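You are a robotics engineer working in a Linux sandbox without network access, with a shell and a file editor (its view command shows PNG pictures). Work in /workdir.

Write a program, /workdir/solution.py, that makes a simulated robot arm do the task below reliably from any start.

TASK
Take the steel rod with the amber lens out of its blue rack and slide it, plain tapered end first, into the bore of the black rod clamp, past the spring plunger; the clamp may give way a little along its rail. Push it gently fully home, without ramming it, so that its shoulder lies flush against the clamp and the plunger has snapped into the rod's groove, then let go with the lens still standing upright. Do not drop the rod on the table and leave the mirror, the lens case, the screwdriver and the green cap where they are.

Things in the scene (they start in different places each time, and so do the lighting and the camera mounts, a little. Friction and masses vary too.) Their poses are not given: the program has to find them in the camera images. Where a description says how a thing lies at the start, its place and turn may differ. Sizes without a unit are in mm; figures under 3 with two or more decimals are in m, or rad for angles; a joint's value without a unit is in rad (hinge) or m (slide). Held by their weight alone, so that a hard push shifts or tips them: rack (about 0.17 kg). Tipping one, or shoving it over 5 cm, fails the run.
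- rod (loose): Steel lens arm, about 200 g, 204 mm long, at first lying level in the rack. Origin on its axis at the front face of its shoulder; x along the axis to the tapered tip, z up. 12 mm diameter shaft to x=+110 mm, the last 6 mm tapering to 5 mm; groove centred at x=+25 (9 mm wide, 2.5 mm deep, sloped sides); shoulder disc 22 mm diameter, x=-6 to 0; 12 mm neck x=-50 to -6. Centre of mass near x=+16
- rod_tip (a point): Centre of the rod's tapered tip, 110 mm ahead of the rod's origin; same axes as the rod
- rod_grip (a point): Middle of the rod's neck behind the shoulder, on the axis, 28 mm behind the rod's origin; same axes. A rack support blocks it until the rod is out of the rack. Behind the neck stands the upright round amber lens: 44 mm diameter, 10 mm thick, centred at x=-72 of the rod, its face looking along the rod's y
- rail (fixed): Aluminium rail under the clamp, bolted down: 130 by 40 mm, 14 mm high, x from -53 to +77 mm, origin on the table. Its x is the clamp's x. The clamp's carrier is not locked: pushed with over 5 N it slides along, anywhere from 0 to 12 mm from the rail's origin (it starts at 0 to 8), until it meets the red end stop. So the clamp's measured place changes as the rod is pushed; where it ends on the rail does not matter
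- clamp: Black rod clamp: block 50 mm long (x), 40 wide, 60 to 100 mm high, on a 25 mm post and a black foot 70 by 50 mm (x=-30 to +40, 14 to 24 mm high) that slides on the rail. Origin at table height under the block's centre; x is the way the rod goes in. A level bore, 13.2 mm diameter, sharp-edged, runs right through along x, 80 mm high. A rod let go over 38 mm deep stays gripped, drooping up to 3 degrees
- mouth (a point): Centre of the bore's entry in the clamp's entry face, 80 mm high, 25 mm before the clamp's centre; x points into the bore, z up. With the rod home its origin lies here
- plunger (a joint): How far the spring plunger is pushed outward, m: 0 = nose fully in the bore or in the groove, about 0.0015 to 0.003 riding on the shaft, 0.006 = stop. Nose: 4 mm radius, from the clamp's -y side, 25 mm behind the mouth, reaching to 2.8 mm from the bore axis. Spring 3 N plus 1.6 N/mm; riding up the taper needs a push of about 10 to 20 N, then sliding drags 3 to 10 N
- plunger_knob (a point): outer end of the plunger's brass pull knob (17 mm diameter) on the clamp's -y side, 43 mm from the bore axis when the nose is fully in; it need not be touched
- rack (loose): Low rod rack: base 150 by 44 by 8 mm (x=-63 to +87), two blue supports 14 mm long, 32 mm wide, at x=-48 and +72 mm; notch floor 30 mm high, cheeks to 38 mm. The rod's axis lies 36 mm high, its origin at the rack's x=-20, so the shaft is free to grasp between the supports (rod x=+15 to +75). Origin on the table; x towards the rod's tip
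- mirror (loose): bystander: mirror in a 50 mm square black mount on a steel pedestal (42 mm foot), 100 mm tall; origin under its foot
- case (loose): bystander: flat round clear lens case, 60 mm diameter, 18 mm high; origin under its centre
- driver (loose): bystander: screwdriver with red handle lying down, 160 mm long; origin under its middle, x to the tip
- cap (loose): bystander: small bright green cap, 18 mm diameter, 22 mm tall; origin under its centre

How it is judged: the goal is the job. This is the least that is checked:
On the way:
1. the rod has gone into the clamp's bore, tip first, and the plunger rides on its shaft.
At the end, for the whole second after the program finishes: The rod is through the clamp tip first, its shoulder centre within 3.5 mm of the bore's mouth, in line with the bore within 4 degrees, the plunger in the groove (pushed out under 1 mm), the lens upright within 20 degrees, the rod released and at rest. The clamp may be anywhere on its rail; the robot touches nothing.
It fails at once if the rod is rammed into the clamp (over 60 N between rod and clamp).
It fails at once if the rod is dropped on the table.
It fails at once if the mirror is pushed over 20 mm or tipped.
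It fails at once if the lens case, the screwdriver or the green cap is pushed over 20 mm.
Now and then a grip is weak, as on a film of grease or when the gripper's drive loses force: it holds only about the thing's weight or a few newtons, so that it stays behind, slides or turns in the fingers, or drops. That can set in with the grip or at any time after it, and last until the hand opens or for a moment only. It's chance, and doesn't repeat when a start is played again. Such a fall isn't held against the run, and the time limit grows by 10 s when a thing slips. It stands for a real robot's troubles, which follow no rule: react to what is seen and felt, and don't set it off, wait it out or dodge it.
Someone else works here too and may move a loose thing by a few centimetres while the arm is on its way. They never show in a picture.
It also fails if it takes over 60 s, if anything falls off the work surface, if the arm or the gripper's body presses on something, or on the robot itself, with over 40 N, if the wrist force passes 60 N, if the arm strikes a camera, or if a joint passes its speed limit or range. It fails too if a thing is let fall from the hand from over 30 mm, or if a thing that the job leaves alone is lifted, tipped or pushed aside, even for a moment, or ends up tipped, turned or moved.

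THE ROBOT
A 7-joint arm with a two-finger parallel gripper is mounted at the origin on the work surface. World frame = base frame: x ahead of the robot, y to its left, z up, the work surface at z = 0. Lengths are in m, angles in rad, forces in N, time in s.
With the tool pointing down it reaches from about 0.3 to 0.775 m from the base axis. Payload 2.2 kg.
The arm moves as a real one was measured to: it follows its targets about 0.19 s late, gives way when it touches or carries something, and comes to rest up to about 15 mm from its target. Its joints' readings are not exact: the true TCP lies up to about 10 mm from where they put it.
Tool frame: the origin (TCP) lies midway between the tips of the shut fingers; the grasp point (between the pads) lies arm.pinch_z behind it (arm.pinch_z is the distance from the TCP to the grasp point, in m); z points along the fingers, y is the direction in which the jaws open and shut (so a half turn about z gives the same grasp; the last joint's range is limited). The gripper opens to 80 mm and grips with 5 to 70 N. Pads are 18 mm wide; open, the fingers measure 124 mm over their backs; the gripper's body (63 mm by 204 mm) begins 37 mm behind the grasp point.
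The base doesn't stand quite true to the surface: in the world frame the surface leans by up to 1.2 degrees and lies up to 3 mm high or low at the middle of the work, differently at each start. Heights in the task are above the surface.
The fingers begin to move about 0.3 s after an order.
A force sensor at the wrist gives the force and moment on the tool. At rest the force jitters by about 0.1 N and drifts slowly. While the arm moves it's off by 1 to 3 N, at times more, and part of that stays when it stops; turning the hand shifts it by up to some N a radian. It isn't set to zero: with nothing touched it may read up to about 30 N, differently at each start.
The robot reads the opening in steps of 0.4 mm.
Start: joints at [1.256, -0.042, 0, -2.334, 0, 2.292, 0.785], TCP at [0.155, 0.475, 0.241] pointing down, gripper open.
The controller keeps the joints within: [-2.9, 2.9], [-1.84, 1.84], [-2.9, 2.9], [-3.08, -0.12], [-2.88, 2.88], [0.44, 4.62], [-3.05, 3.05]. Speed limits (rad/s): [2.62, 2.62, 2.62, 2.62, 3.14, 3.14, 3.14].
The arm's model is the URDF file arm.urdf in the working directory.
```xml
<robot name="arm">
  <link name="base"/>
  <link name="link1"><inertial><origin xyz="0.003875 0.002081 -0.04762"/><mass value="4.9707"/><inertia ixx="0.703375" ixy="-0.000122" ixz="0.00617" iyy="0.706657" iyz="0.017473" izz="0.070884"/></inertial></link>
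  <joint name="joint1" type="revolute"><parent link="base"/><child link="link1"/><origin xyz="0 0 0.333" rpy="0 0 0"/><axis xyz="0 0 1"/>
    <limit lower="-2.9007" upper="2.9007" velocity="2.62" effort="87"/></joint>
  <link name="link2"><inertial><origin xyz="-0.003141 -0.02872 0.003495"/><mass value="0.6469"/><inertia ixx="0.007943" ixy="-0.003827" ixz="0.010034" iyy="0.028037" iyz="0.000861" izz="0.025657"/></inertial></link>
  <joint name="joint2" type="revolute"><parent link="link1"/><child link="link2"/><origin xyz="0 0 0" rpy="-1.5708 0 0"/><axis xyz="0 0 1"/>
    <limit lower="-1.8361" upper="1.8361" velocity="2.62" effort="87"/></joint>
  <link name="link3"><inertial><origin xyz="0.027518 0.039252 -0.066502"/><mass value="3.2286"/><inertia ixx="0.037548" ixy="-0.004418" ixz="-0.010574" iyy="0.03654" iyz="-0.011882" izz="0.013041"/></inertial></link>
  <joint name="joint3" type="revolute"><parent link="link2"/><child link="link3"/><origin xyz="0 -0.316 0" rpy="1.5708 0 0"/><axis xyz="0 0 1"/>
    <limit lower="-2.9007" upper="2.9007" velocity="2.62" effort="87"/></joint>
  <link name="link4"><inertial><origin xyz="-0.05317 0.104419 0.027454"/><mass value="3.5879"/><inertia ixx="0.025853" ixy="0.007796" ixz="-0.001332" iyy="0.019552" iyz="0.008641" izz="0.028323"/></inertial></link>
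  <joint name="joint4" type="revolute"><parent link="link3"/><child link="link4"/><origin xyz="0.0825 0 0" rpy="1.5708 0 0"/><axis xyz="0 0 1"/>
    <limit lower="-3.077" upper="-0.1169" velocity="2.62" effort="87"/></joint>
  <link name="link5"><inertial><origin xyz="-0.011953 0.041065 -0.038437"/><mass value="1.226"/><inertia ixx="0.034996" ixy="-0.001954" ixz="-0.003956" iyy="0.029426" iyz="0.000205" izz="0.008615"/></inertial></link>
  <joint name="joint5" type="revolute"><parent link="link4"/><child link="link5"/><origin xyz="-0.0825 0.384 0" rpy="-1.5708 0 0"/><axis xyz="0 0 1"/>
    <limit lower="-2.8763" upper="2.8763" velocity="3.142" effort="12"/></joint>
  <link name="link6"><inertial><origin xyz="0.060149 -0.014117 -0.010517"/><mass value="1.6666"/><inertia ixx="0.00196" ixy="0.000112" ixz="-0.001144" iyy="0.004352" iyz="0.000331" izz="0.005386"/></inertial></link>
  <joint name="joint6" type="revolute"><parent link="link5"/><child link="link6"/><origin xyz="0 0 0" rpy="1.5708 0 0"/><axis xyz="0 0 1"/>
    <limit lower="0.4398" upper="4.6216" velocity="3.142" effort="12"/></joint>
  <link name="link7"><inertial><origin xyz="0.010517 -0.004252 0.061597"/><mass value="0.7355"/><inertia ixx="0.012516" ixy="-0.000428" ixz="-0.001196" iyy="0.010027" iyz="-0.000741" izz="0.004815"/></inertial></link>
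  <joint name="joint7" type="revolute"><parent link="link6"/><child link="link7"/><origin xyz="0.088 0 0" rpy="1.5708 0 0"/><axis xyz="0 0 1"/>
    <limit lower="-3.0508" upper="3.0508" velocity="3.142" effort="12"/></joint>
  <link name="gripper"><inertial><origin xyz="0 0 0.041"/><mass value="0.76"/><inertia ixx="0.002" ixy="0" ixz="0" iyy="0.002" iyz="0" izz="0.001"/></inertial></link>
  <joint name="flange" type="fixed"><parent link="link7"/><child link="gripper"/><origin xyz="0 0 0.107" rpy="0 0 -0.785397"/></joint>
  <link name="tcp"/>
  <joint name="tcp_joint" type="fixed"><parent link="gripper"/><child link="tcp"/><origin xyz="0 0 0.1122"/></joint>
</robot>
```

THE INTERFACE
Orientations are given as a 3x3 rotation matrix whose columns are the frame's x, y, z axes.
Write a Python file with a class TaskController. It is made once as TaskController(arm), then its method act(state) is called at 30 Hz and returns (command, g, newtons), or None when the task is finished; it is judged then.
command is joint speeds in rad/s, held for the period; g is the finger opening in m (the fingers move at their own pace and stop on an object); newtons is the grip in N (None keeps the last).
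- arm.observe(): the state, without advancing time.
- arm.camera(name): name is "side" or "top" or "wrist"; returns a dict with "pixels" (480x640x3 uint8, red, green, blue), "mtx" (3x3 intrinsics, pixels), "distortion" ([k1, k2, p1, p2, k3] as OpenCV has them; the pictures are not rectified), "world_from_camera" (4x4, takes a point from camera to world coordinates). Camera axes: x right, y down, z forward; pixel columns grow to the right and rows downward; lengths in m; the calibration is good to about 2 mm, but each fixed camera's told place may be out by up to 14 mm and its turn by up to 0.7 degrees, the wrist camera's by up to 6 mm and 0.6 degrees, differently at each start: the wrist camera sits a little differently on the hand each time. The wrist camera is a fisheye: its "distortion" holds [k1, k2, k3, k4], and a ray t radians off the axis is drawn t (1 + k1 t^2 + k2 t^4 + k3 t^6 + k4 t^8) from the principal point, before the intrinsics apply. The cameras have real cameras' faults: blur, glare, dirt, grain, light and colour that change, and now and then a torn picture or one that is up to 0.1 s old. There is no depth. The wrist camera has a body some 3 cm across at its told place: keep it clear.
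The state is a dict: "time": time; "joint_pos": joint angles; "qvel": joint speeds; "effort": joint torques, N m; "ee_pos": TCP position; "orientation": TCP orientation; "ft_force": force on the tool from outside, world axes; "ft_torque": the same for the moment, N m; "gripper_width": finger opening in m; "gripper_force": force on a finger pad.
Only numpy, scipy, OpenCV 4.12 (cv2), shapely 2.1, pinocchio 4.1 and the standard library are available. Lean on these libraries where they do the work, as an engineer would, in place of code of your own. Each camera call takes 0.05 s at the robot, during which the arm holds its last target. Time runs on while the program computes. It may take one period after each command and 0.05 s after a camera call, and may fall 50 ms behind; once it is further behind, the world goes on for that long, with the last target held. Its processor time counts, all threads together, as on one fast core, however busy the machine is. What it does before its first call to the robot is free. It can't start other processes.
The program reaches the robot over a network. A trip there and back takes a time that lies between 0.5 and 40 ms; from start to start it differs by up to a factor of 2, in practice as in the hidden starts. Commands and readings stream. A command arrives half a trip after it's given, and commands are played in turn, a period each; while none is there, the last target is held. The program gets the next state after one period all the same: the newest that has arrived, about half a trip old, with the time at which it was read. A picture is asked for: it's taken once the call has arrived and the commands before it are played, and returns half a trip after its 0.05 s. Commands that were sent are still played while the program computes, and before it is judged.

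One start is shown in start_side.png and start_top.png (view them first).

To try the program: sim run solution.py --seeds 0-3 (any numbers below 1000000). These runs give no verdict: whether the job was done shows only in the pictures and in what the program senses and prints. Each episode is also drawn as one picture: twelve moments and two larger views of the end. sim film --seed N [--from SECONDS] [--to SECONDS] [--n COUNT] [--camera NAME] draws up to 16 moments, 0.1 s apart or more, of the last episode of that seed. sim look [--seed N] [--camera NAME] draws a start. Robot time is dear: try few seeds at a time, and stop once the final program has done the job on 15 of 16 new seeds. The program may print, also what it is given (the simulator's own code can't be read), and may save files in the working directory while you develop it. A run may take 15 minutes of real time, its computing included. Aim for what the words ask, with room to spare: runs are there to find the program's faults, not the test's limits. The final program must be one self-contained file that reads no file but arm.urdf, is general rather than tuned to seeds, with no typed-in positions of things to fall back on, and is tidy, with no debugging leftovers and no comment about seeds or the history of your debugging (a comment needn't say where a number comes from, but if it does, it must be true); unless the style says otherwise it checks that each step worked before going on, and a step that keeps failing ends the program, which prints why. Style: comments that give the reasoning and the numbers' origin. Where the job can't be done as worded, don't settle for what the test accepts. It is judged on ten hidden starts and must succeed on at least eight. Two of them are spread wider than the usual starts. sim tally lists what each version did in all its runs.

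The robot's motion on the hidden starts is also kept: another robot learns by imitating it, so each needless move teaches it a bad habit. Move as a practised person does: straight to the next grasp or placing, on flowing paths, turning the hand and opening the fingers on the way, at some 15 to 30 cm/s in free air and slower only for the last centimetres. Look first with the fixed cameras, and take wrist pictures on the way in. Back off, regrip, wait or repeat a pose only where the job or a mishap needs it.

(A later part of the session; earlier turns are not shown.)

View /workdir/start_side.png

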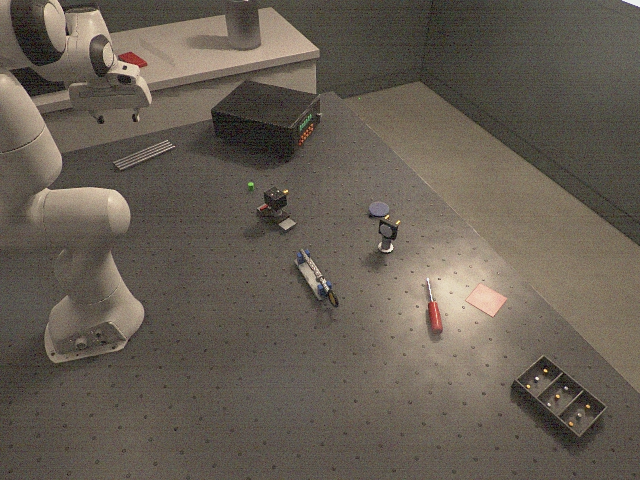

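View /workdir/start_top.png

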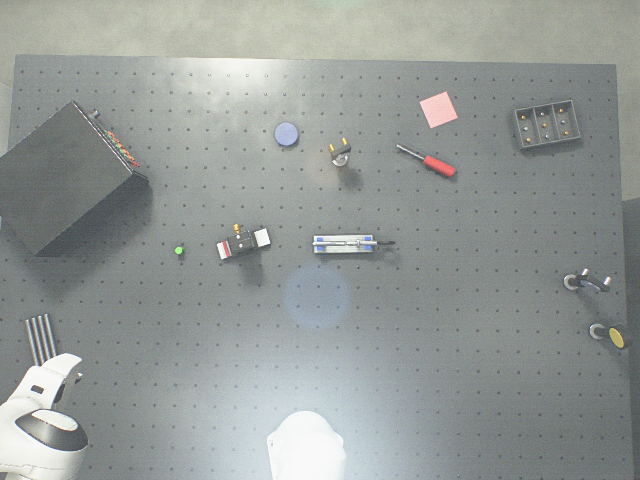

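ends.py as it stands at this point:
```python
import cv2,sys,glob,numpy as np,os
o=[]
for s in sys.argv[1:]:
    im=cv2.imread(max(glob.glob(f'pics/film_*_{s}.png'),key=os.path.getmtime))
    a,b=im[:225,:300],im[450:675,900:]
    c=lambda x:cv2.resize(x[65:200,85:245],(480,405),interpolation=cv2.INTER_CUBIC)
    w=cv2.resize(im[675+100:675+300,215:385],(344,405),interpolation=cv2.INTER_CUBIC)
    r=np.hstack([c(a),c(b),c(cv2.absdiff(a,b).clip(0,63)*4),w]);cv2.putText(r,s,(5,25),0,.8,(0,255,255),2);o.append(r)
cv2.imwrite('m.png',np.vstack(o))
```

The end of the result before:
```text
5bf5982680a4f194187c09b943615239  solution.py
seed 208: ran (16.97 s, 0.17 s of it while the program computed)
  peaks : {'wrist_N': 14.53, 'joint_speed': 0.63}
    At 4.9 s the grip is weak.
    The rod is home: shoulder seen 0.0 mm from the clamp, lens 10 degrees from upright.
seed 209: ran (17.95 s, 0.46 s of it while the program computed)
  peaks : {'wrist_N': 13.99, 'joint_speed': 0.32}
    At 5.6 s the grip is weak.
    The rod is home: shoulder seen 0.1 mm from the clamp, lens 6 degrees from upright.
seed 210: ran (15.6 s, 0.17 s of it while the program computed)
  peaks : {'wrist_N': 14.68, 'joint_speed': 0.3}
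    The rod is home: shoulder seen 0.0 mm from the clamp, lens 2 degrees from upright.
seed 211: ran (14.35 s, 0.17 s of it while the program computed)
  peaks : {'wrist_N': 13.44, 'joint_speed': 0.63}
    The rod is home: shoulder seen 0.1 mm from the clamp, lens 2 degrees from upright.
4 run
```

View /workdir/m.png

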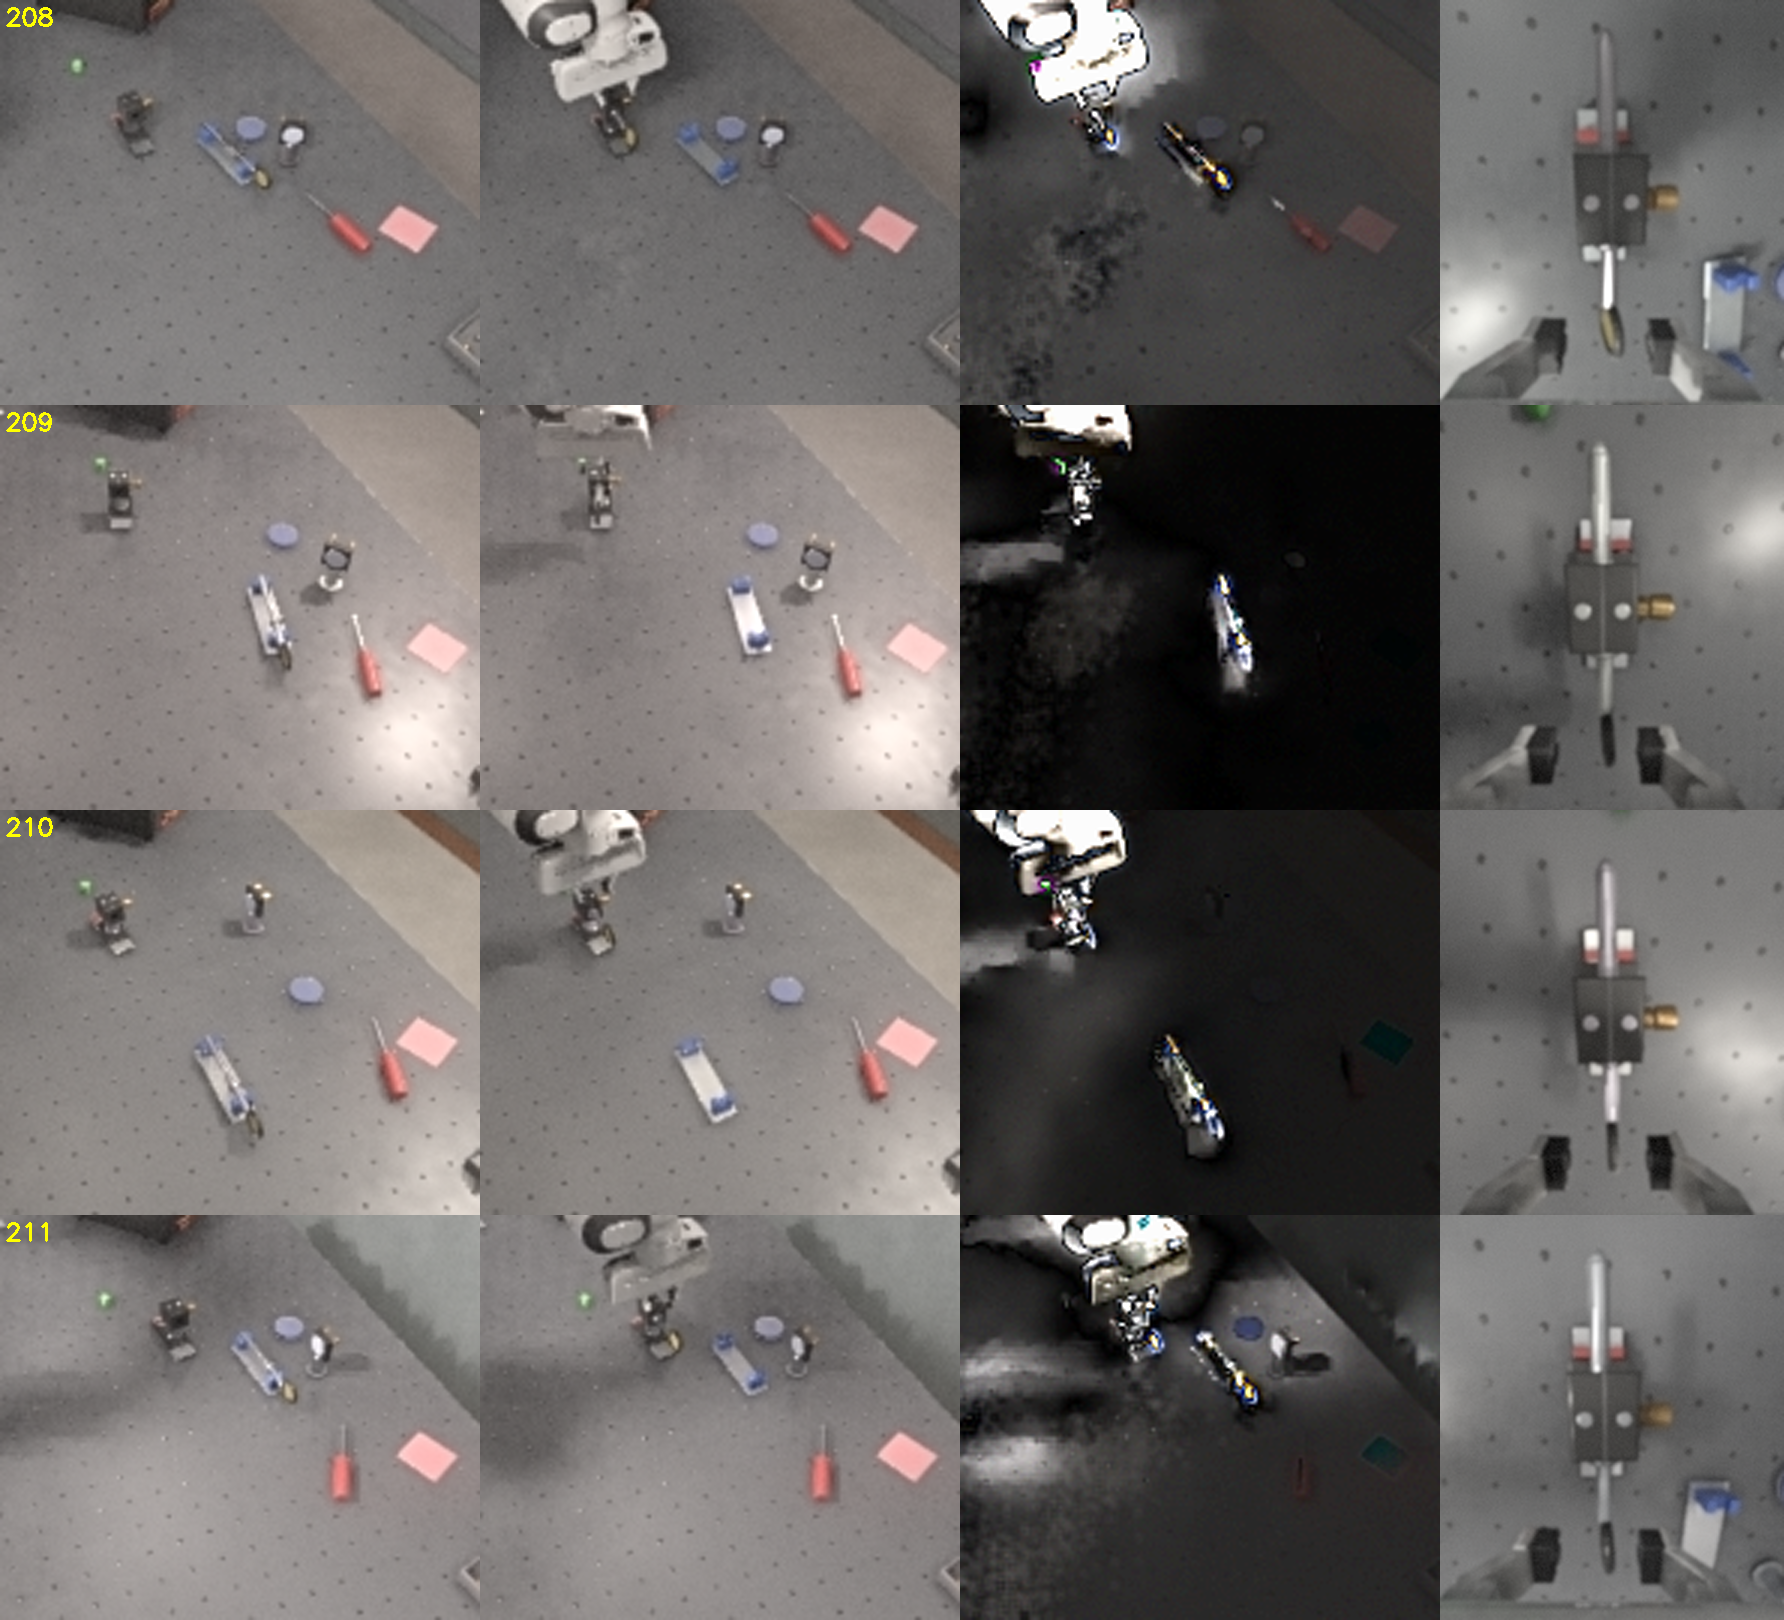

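```bash
cd /workdir && sim run solution.py --seeds 212-215 | sed 's/(forces smoothed.*limit)//' | grep -v 'drawn\|printed'; python ends.py 212 213 214 215
```

View /workdir/m.png

```text
seed 212: ran (14.67 s, 0.3 s of it while the program computed)
  peaks : {'wrist_N': 13.54, 'joint_speed': 0.36}
    The rod is home: shoulder seen 0.2 mm from the clamp, lens 0 degrees from upright.
seed 213: ran (14.57 s, 0.4 s of it while the program computed)
  peaks : {'wrist_N': 14.45, 'joint_speed': 0.3}
    The rod is home: shoulder seen 0.0 mm from the clamp, lens 2 degrees from upright.
seed 214: ran (14.87 s, 0.45 s of it while the program computed)
  peaks : {'wrist_N': 15.04, 'joint_speed': 0.38}
    The rod is home: shoulder seen 0.0 mm from the clamp, lens 1 degrees from upright.
seed 215: ran (15.01 s, 0.36 s of it while the program computed)
  peaks : {'wrist_N': 14.79, 'joint_speed': 0.3}
    The rod is home: shoulder seen 0.2 mm from the clamp, lens 0 degrees from upright.
4 run
```

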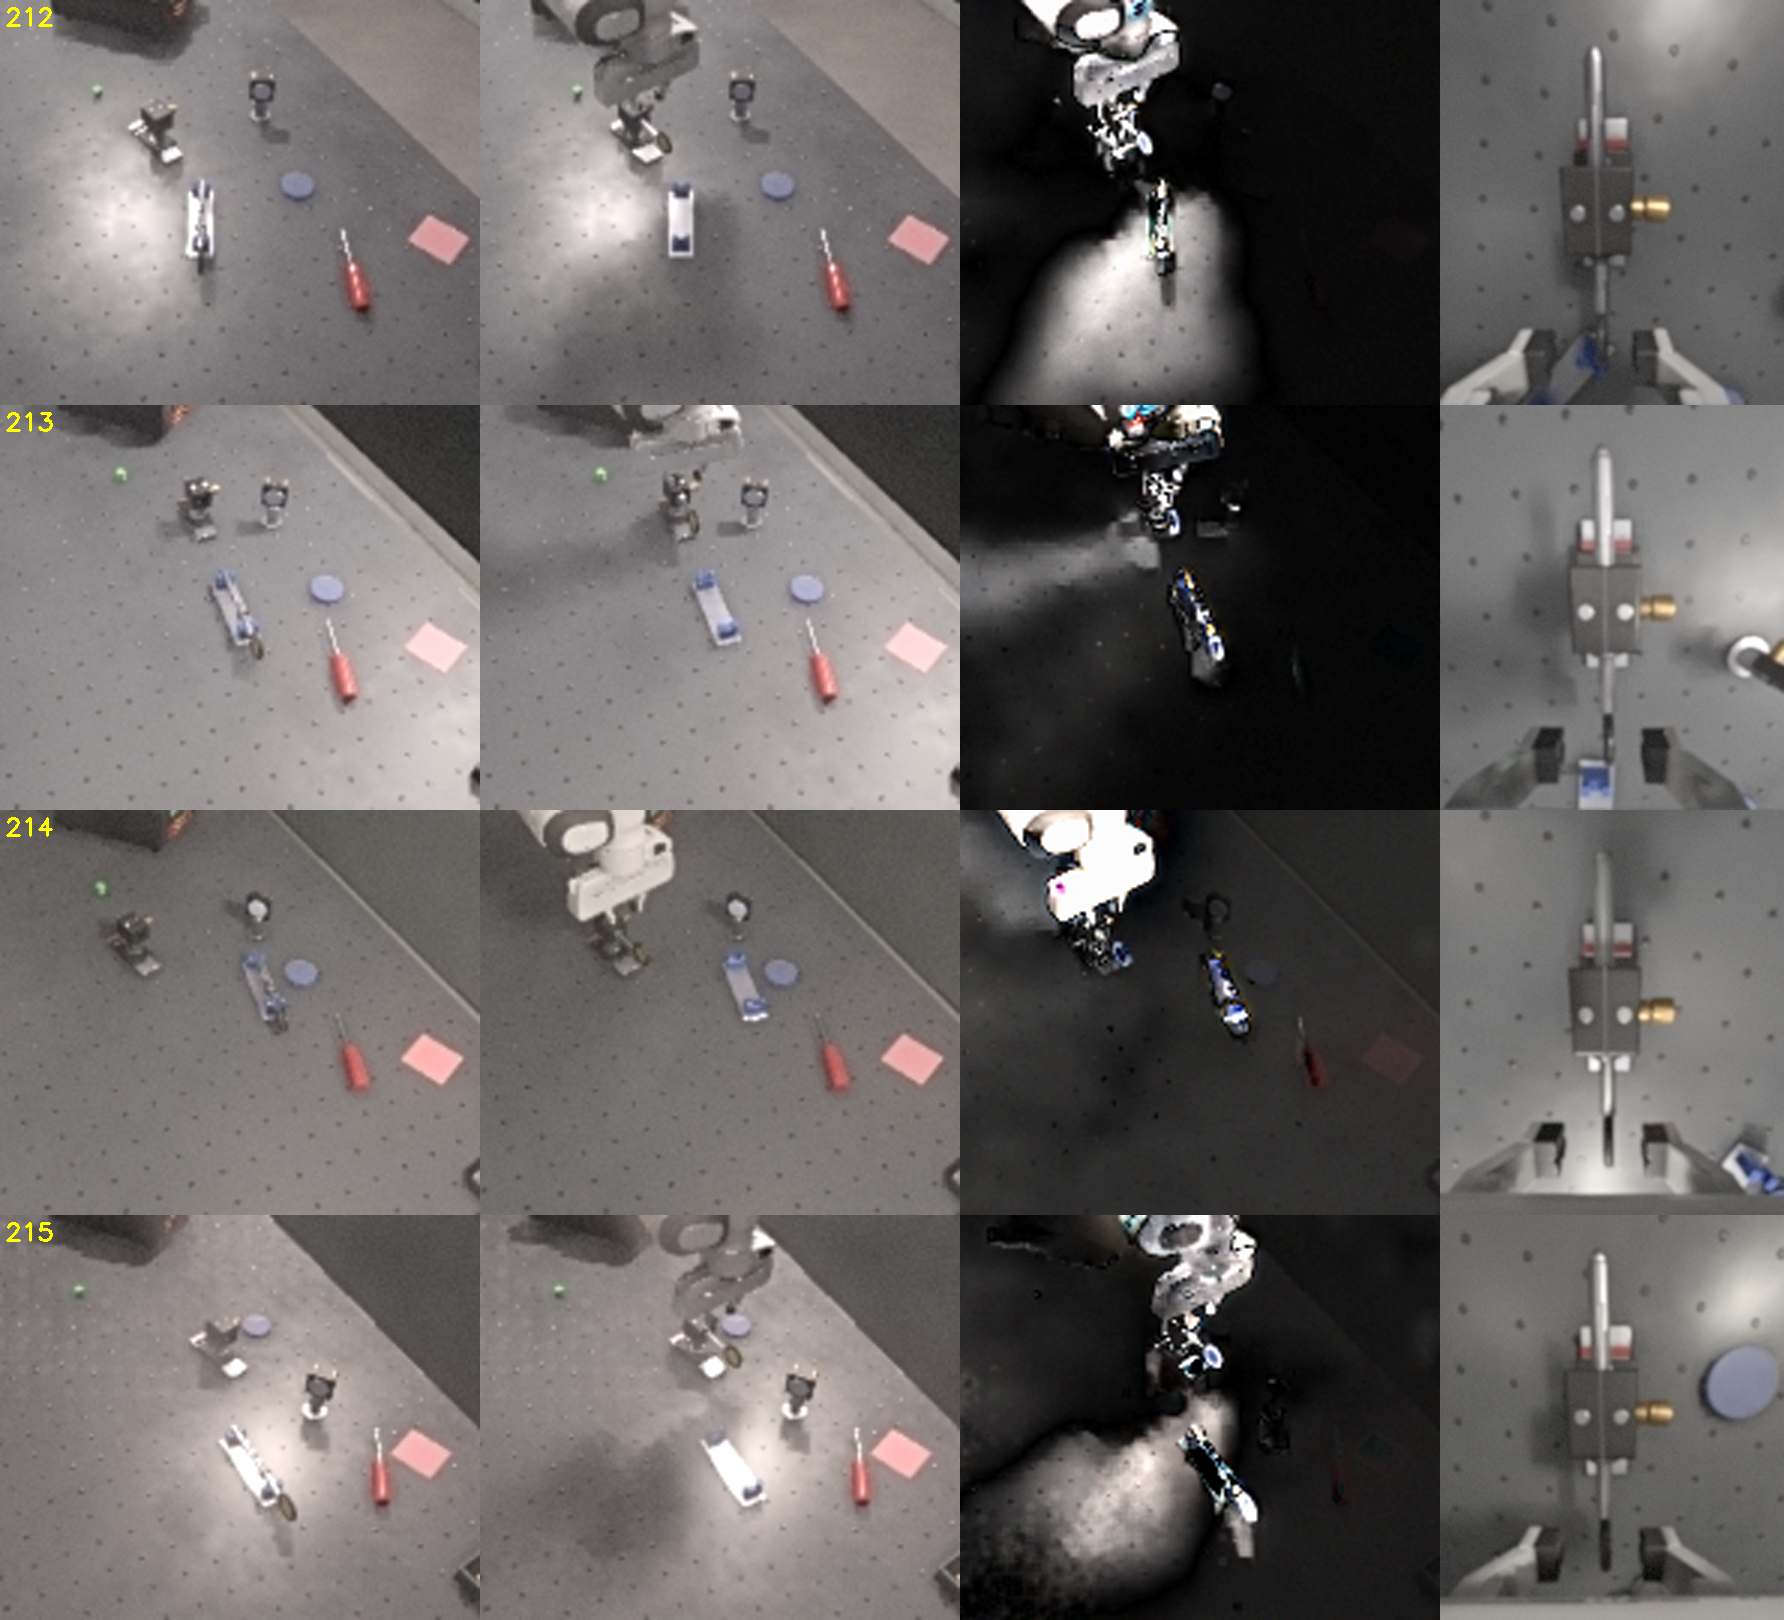

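```bash
cd /workdir && sim run solution.py --seeds 216-219 | sed 's/(forces smoothed.*limit)//' | grep -v 'drawn\|printed'; python ends.py 216 217 218 219; md5sum solution.py; sim tally | tail -12
```

View /workdir/m.png

```text
seed 216: ran (15.27 s, 0.66 s of it while the program computed)
  peaks : {'wrist_N': 14.05, 'joint_speed': 0.31}
    The rod is home: shoulder seen 0.0 mm from the clamp, lens 3 degrees from upright.
seed 217: ran (14.65 s, 0.13 s of it while the program computed)
  peaks : {'wrist_N': 14.97, 'joint_speed': 0.32}
    The rod is home: shoulder seen 0.0 mm from the clamp, lens 3 degrees from upright.
seed 218: ran (14.85 s, 0.33 s of it while the program computed)
  peaks : {'wrist_N': 14.6, 'joint_speed': 0.34}
    The rod is home: shoulder seen 0.2 mm from the clamp, lens 2 degrees from upright.
seed 219: ran (15.42 s, 0.41 s of it while the program computed)
  peaks : {'wrist_N': 13.84, 'joint_speed': 0.35}
    The rod is home: shoulder seen 0.0 mm from the clamp, lens 1 degrees from upright.
4 run
5bf5982680a4f194187c09b943615239  solution.py
version 15, dbg.py: 1 runs, on seeds 6; peak wrist force 15 N, highest fall 6 mm, largest shift of a thing to be left alone 0 mm
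version 16, dbg.py: 5 runs, on seeds 9-13; peak wrist force 15 N, highest fall 0 mm, largest shift of a thing to be left alone 0 mm
version 17, dbg.py: 3 runs, on seeds 126,141,148; peak wrist force 56 N, highest fall 13 mm, largest shift of a thing to be left alone 1 mm
version 18, dbg.py: 4 runs, on seeds 101-102,107,141; peak wrist force 16 N, highest fall 1 mm, largest shift of a thing to be left alone 116 mm
version 19, dbg.py: 2 runs, on seeds 11,107; peak wrist force 15 N, highest fall 0 mm, largest shift of a thing to be left alone 6 mm
version 20, dbg.py: 1 runs, on seeds 107; peak wrist force 14 N, highest fall 0 mm, largest shift of a thing to be left alone 8 mm
version 21, dbg.py: 2 runs, on seeds 14-15; peak wrist force 15 N, highest fall 0 mm, largest shift of a thing to be left alone 1 mm
version 22, dbg.py: 2 runs, on seeds 14,141; peak wrist force 15 N, highest fall 0 mm, largest shift of a thing to be left alone 0 mm
version 23, solution.py: 4 runs, on seeds 200-203; peak wrist force 25 N, highest fall 0 mm, largest shift of a thing to be left alone 0 mm
version 24, dbg.py: 1 runs, on seeds 201; peak wrist force 14 N, highest fall 0 mm, largest shift of a thing to be left alone 0 mm
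version 25, solution.py as it stands: 16 runs, on seeds 204-219; peak wrist force 15 N, highest fall 0 mm, largest shift of a thing to be left alone 2 mm
version 26, dbg.py: 1 runs, on seeds 205; peak wrist force 5 N, highest fall 0 mm, largest shift of a thing to be left alone 1 mm
```

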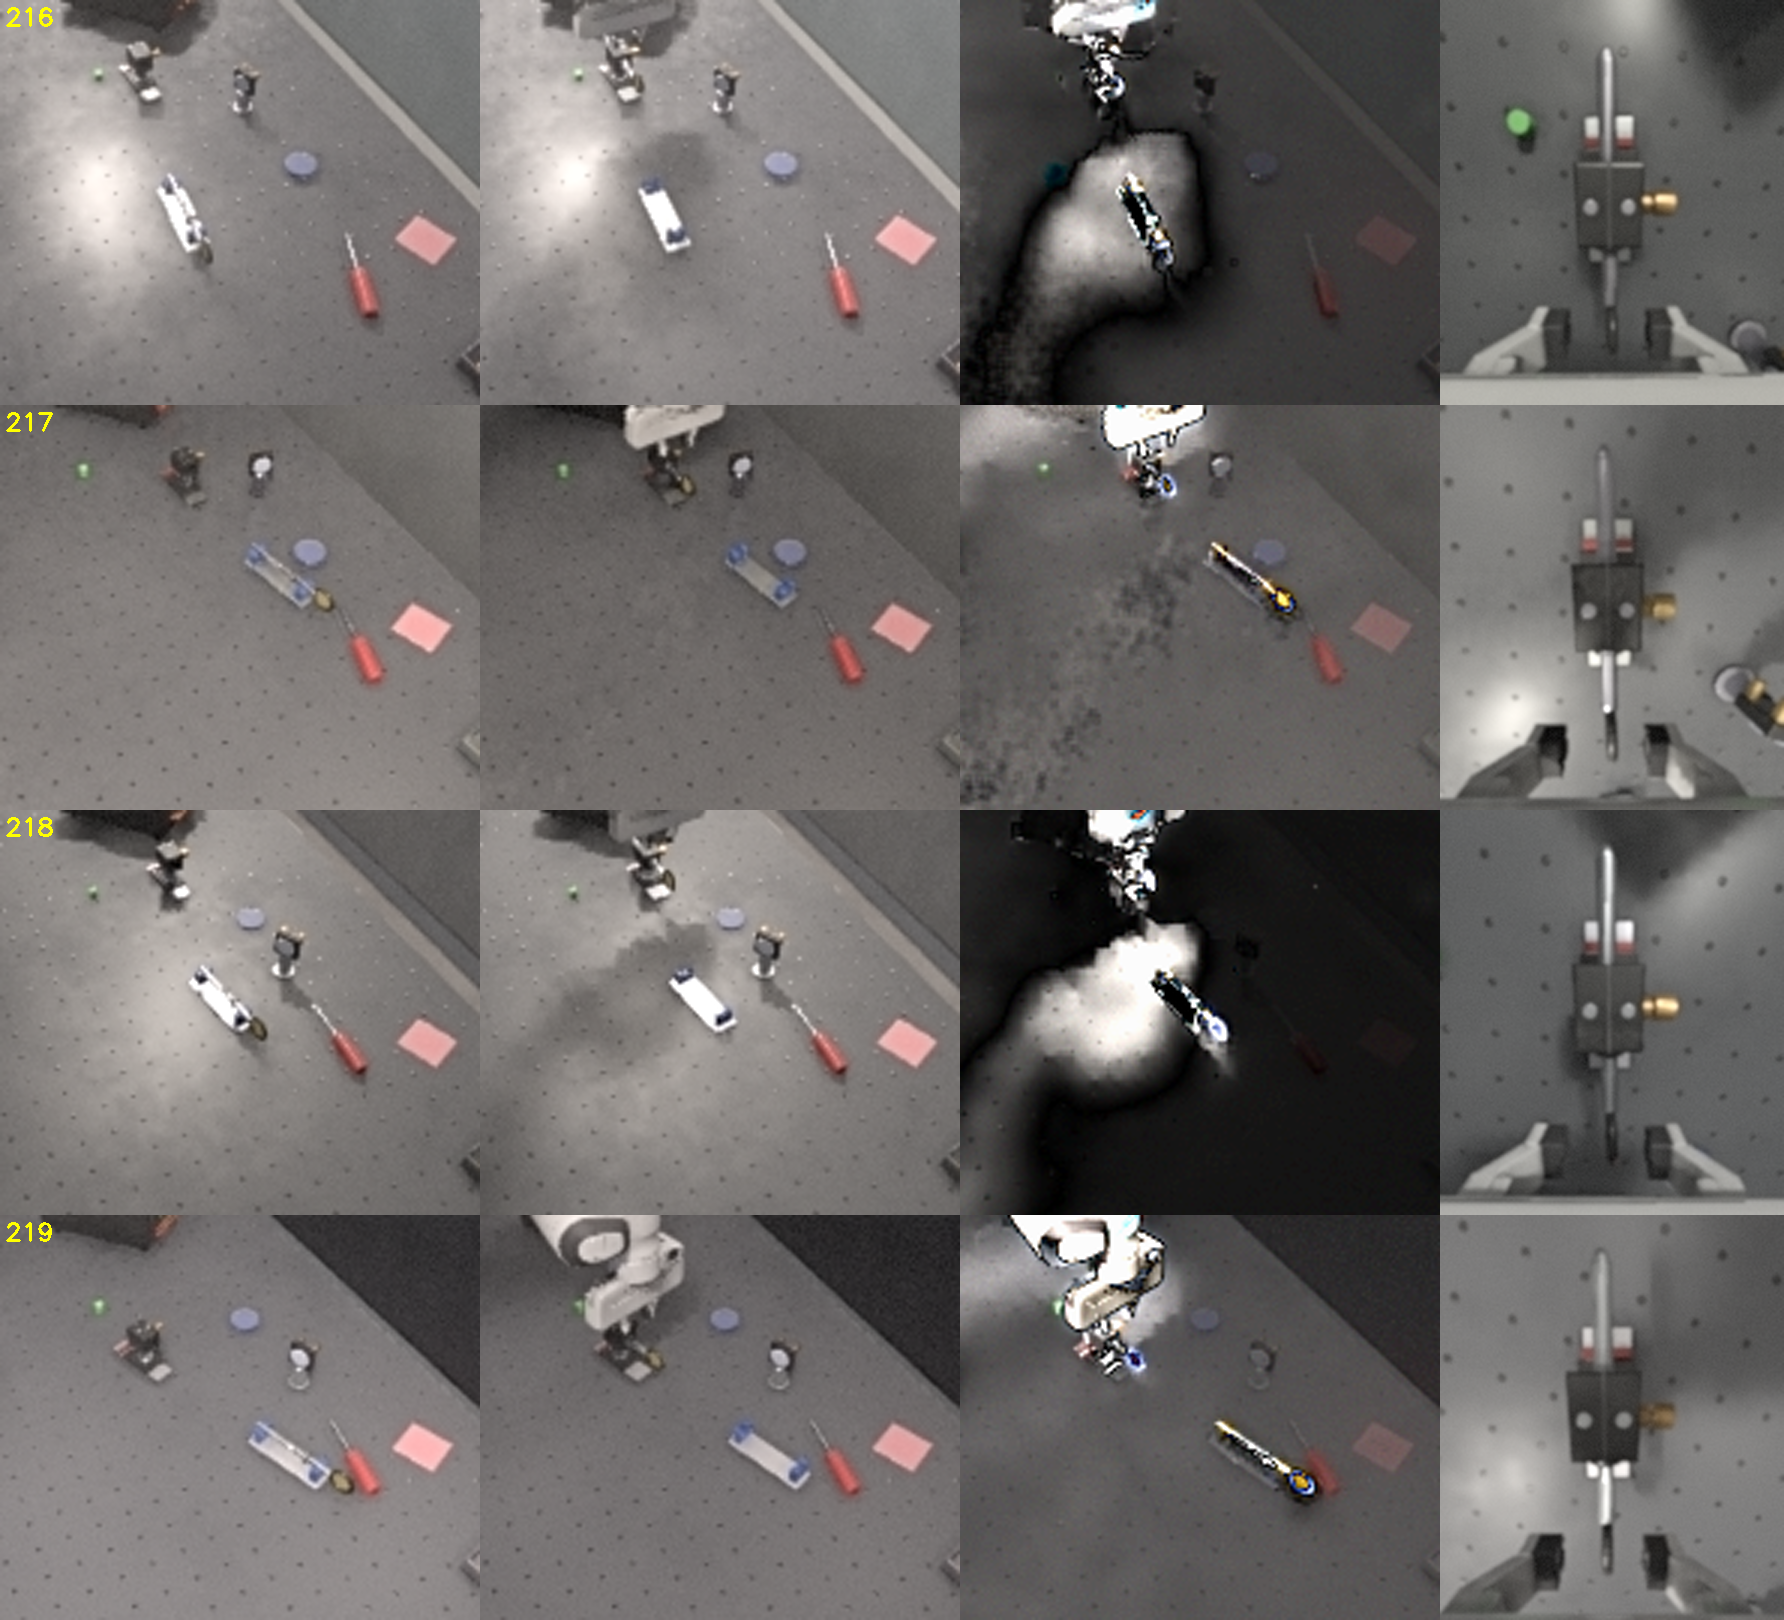

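```bash
cd /workdir && sim tally | head -16; ls -t pics/film_*_10[127].png pics/film_*_141.png; n=$(ls -t pics/film_*_102.png | head -1 | cut -d_ -f2); sed "s/film_\*_/film_${n}_/" ends.py > e2.py; python e2.py 101 102 107 141
```

View /workdir/m.png

```text
versions 1-14: 40 runs
version 15, dbg.py: 1 runs, on seeds 6; peak wrist force 15 N, highest fall 6 mm, largest shift of a thing to be left alone 0 mm
version 16, dbg.py: 5 runs, on seeds 9-13; peak wrist force 15 N, highest fall 0 mm, largest shift of a thing to be left alone 0 mm
version 17, dbg.py: 3 runs, on seeds 126,141,148; peak wrist force 56 N, highest fall 13 mm, largest shift of a thing to be left alone 1 mm
version 18, dbg.py: 4 runs, on seeds 101-102,107,141; peak wrist force 16 N, highest fall 1 mm, largest shift of a thing to be left alone 116 mm
version 19, dbg.py: 2 runs, on seeds 11,107; peak wrist force 15 N, highest fall 0 mm, largest shift of a thing to be left alone 6 mm
version 20, dbg.py: 1 runs, on seeds 107; peak wrist force 14 N, highest fall 0 mm, largest shift of a thing to be left alone 8 mm
version 21, dbg.py: 2 runs, on seeds 14-15; peak wrist force 15 N, highest fall 0 mm, largest shift of a thing to be left alone 1 mm
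version 22, dbg.py: 2 runs, on seeds 14,141; peak wrist force 15 N, highest fall 0 mm, largest shift of a thing to be left alone 0 mm
version 23, solution.py: 4 runs, on seeds 200-203; peak wrist force 25 N, highest fall 0 mm, largest shift of a thing to be left alone 0 mm
version 24, dbg.py: 1 runs, on seeds 201; peak wrist force 14 N, highest fall 0 mm, largest shift of a thing to be left alone 0 mm
version 25, solution.py as it stands: 16 runs, on seeds 204-219; peak wrist force 15 N, highest fall 0 mm, largest shift of a thing to be left alone 2 mm
version 26, dbg.py: 1 runs, on seeds 205; peak wrist force 5 N, highest fall 0 mm, largest shift of a thing to be left alone 1 mm
pics/film_60_141.png
pics/film_56_107.png
pics/film_55_107.png
pics/film_53_102.png
pics/film_52_107.png
pics/film_51_101.png
pics/film_50_141.png
pics/film_47_141.png
Traceback (most recent call last):
  File "/workdir/e2.py", line 4, in <module>
    im=cv2.imread(max(glob.glob(f'pics/film_53_{s}.png'),key=os.path.getmtime))
                  ~~~^^^^^^^^^^^^^^^^^^^^^^^^^^^^^^^^^^^^^^^^^^^^^^^^^^^^^^^^^
ValueError: max() iterable argument is empty
```

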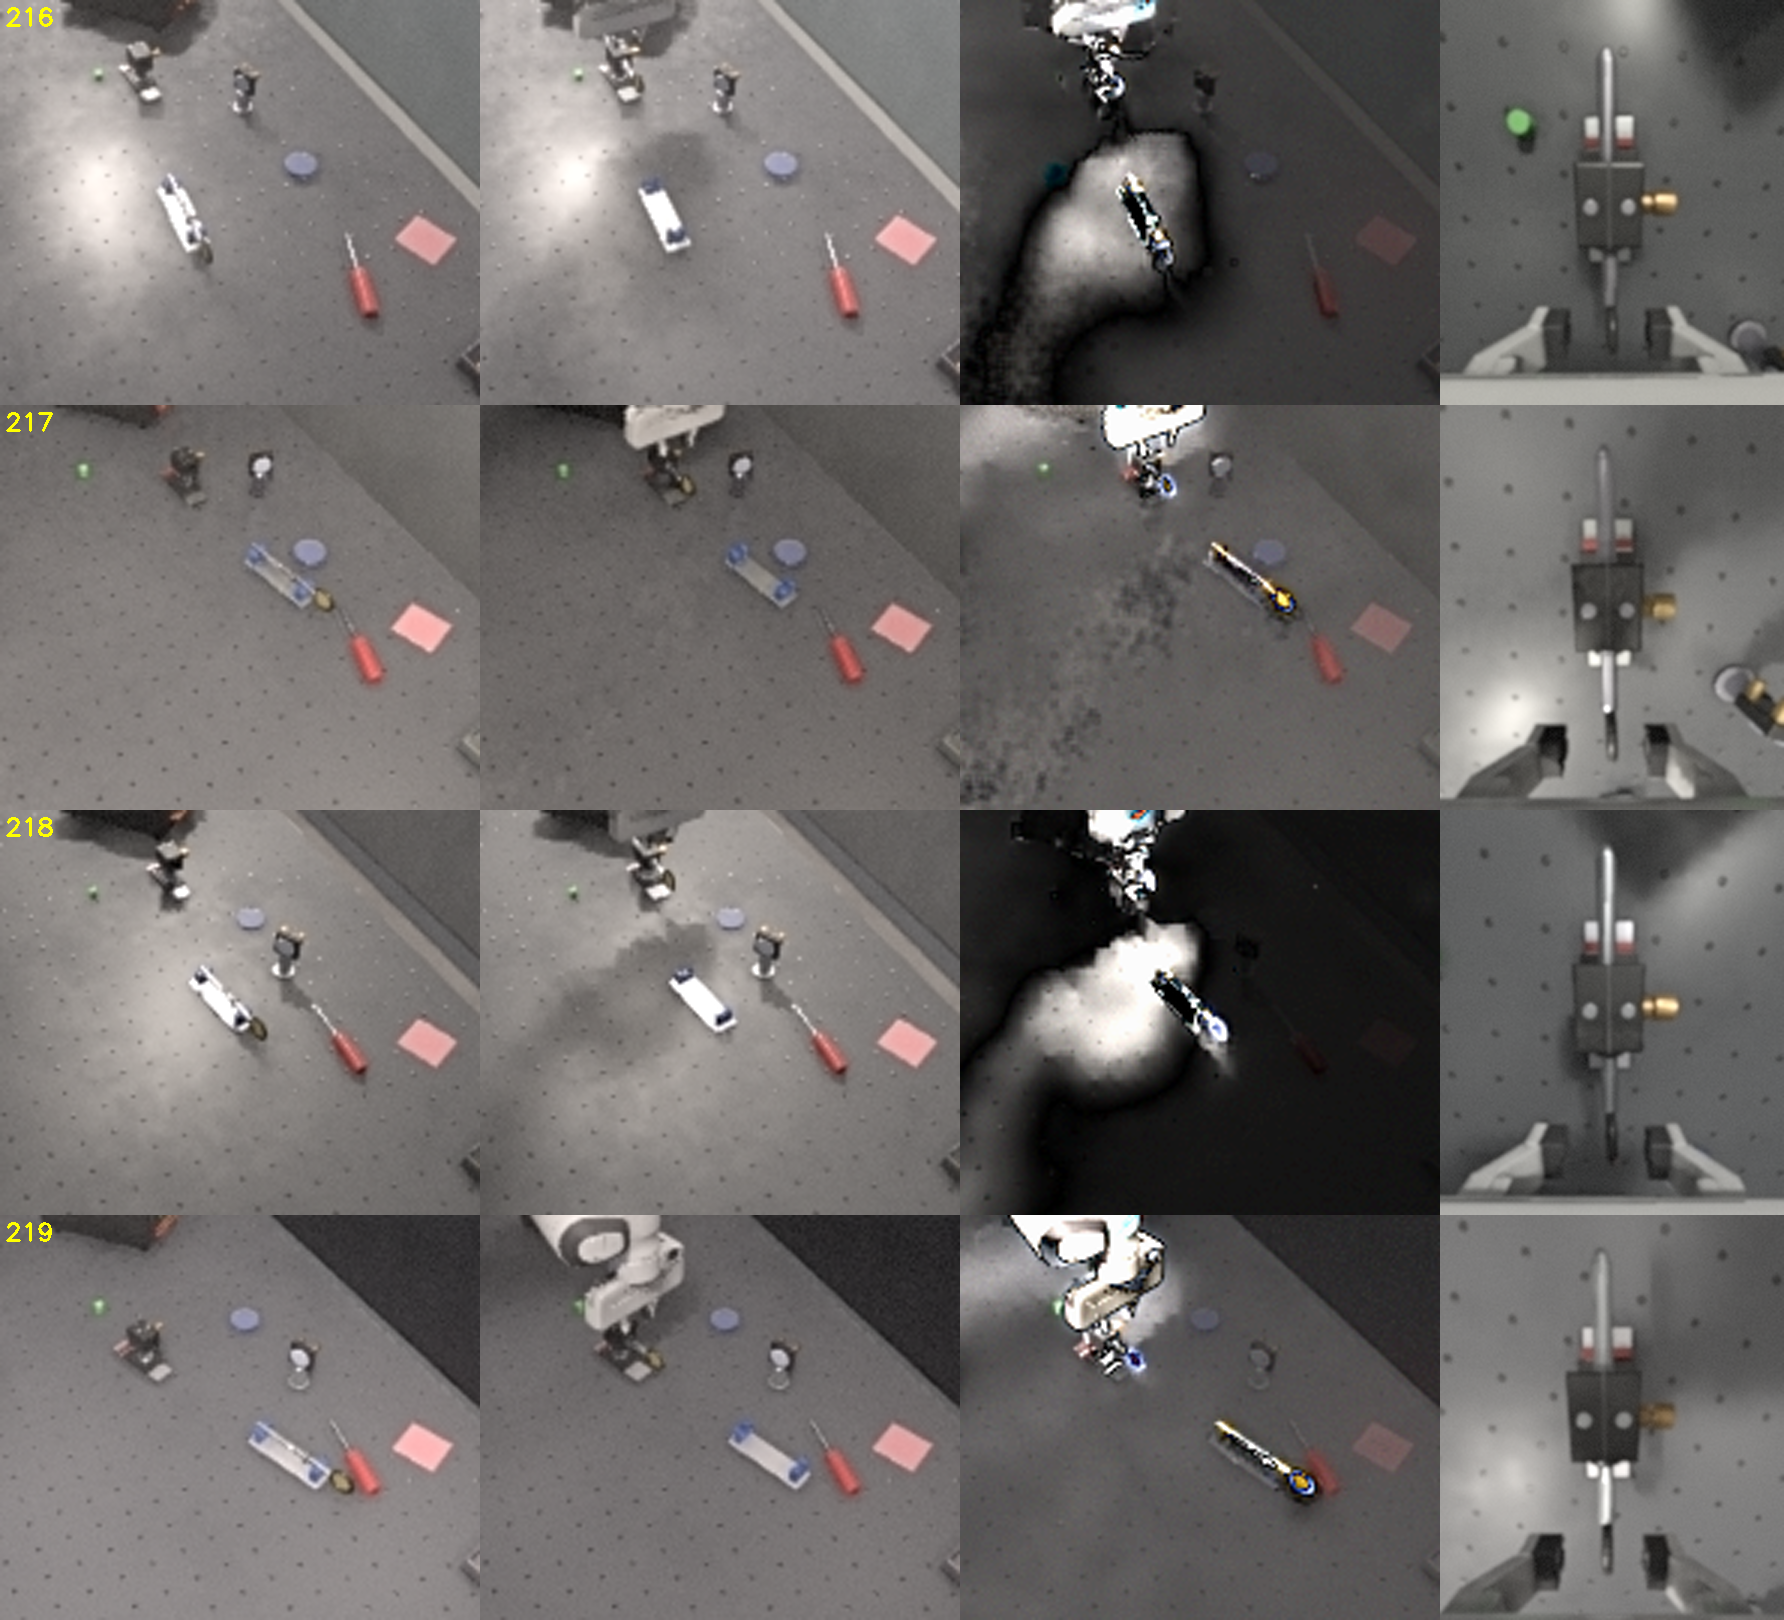

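```bash
cd /workdir && sed "s/film_\*_/film_5[0-3]_/" ends.py > e2.py; python e2.py 101 102 107 141
```

View /workdir/m.png

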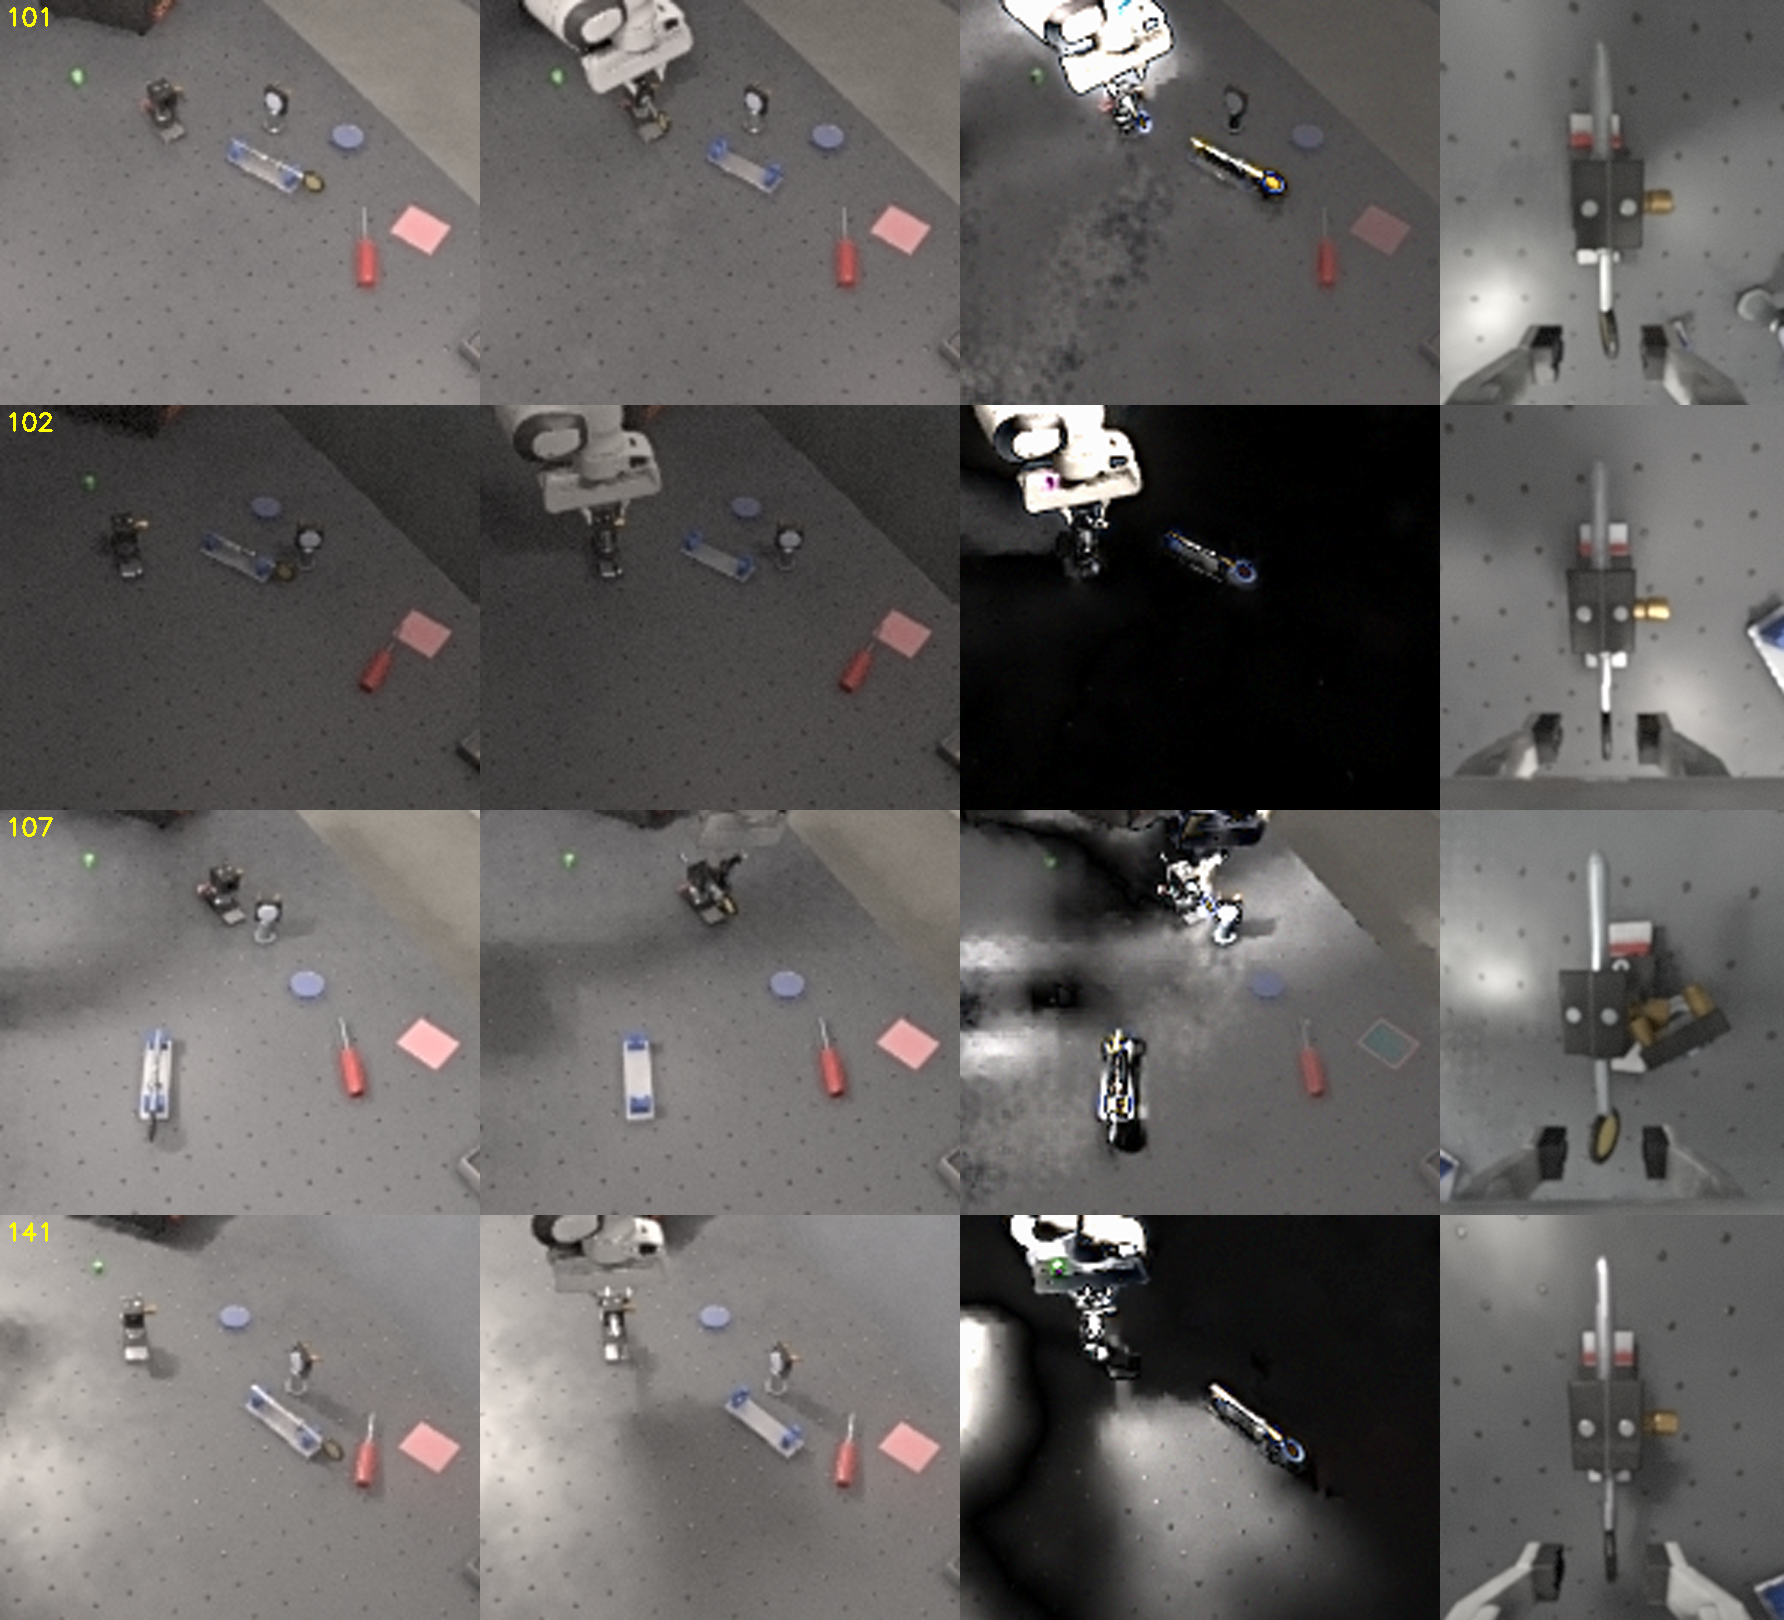

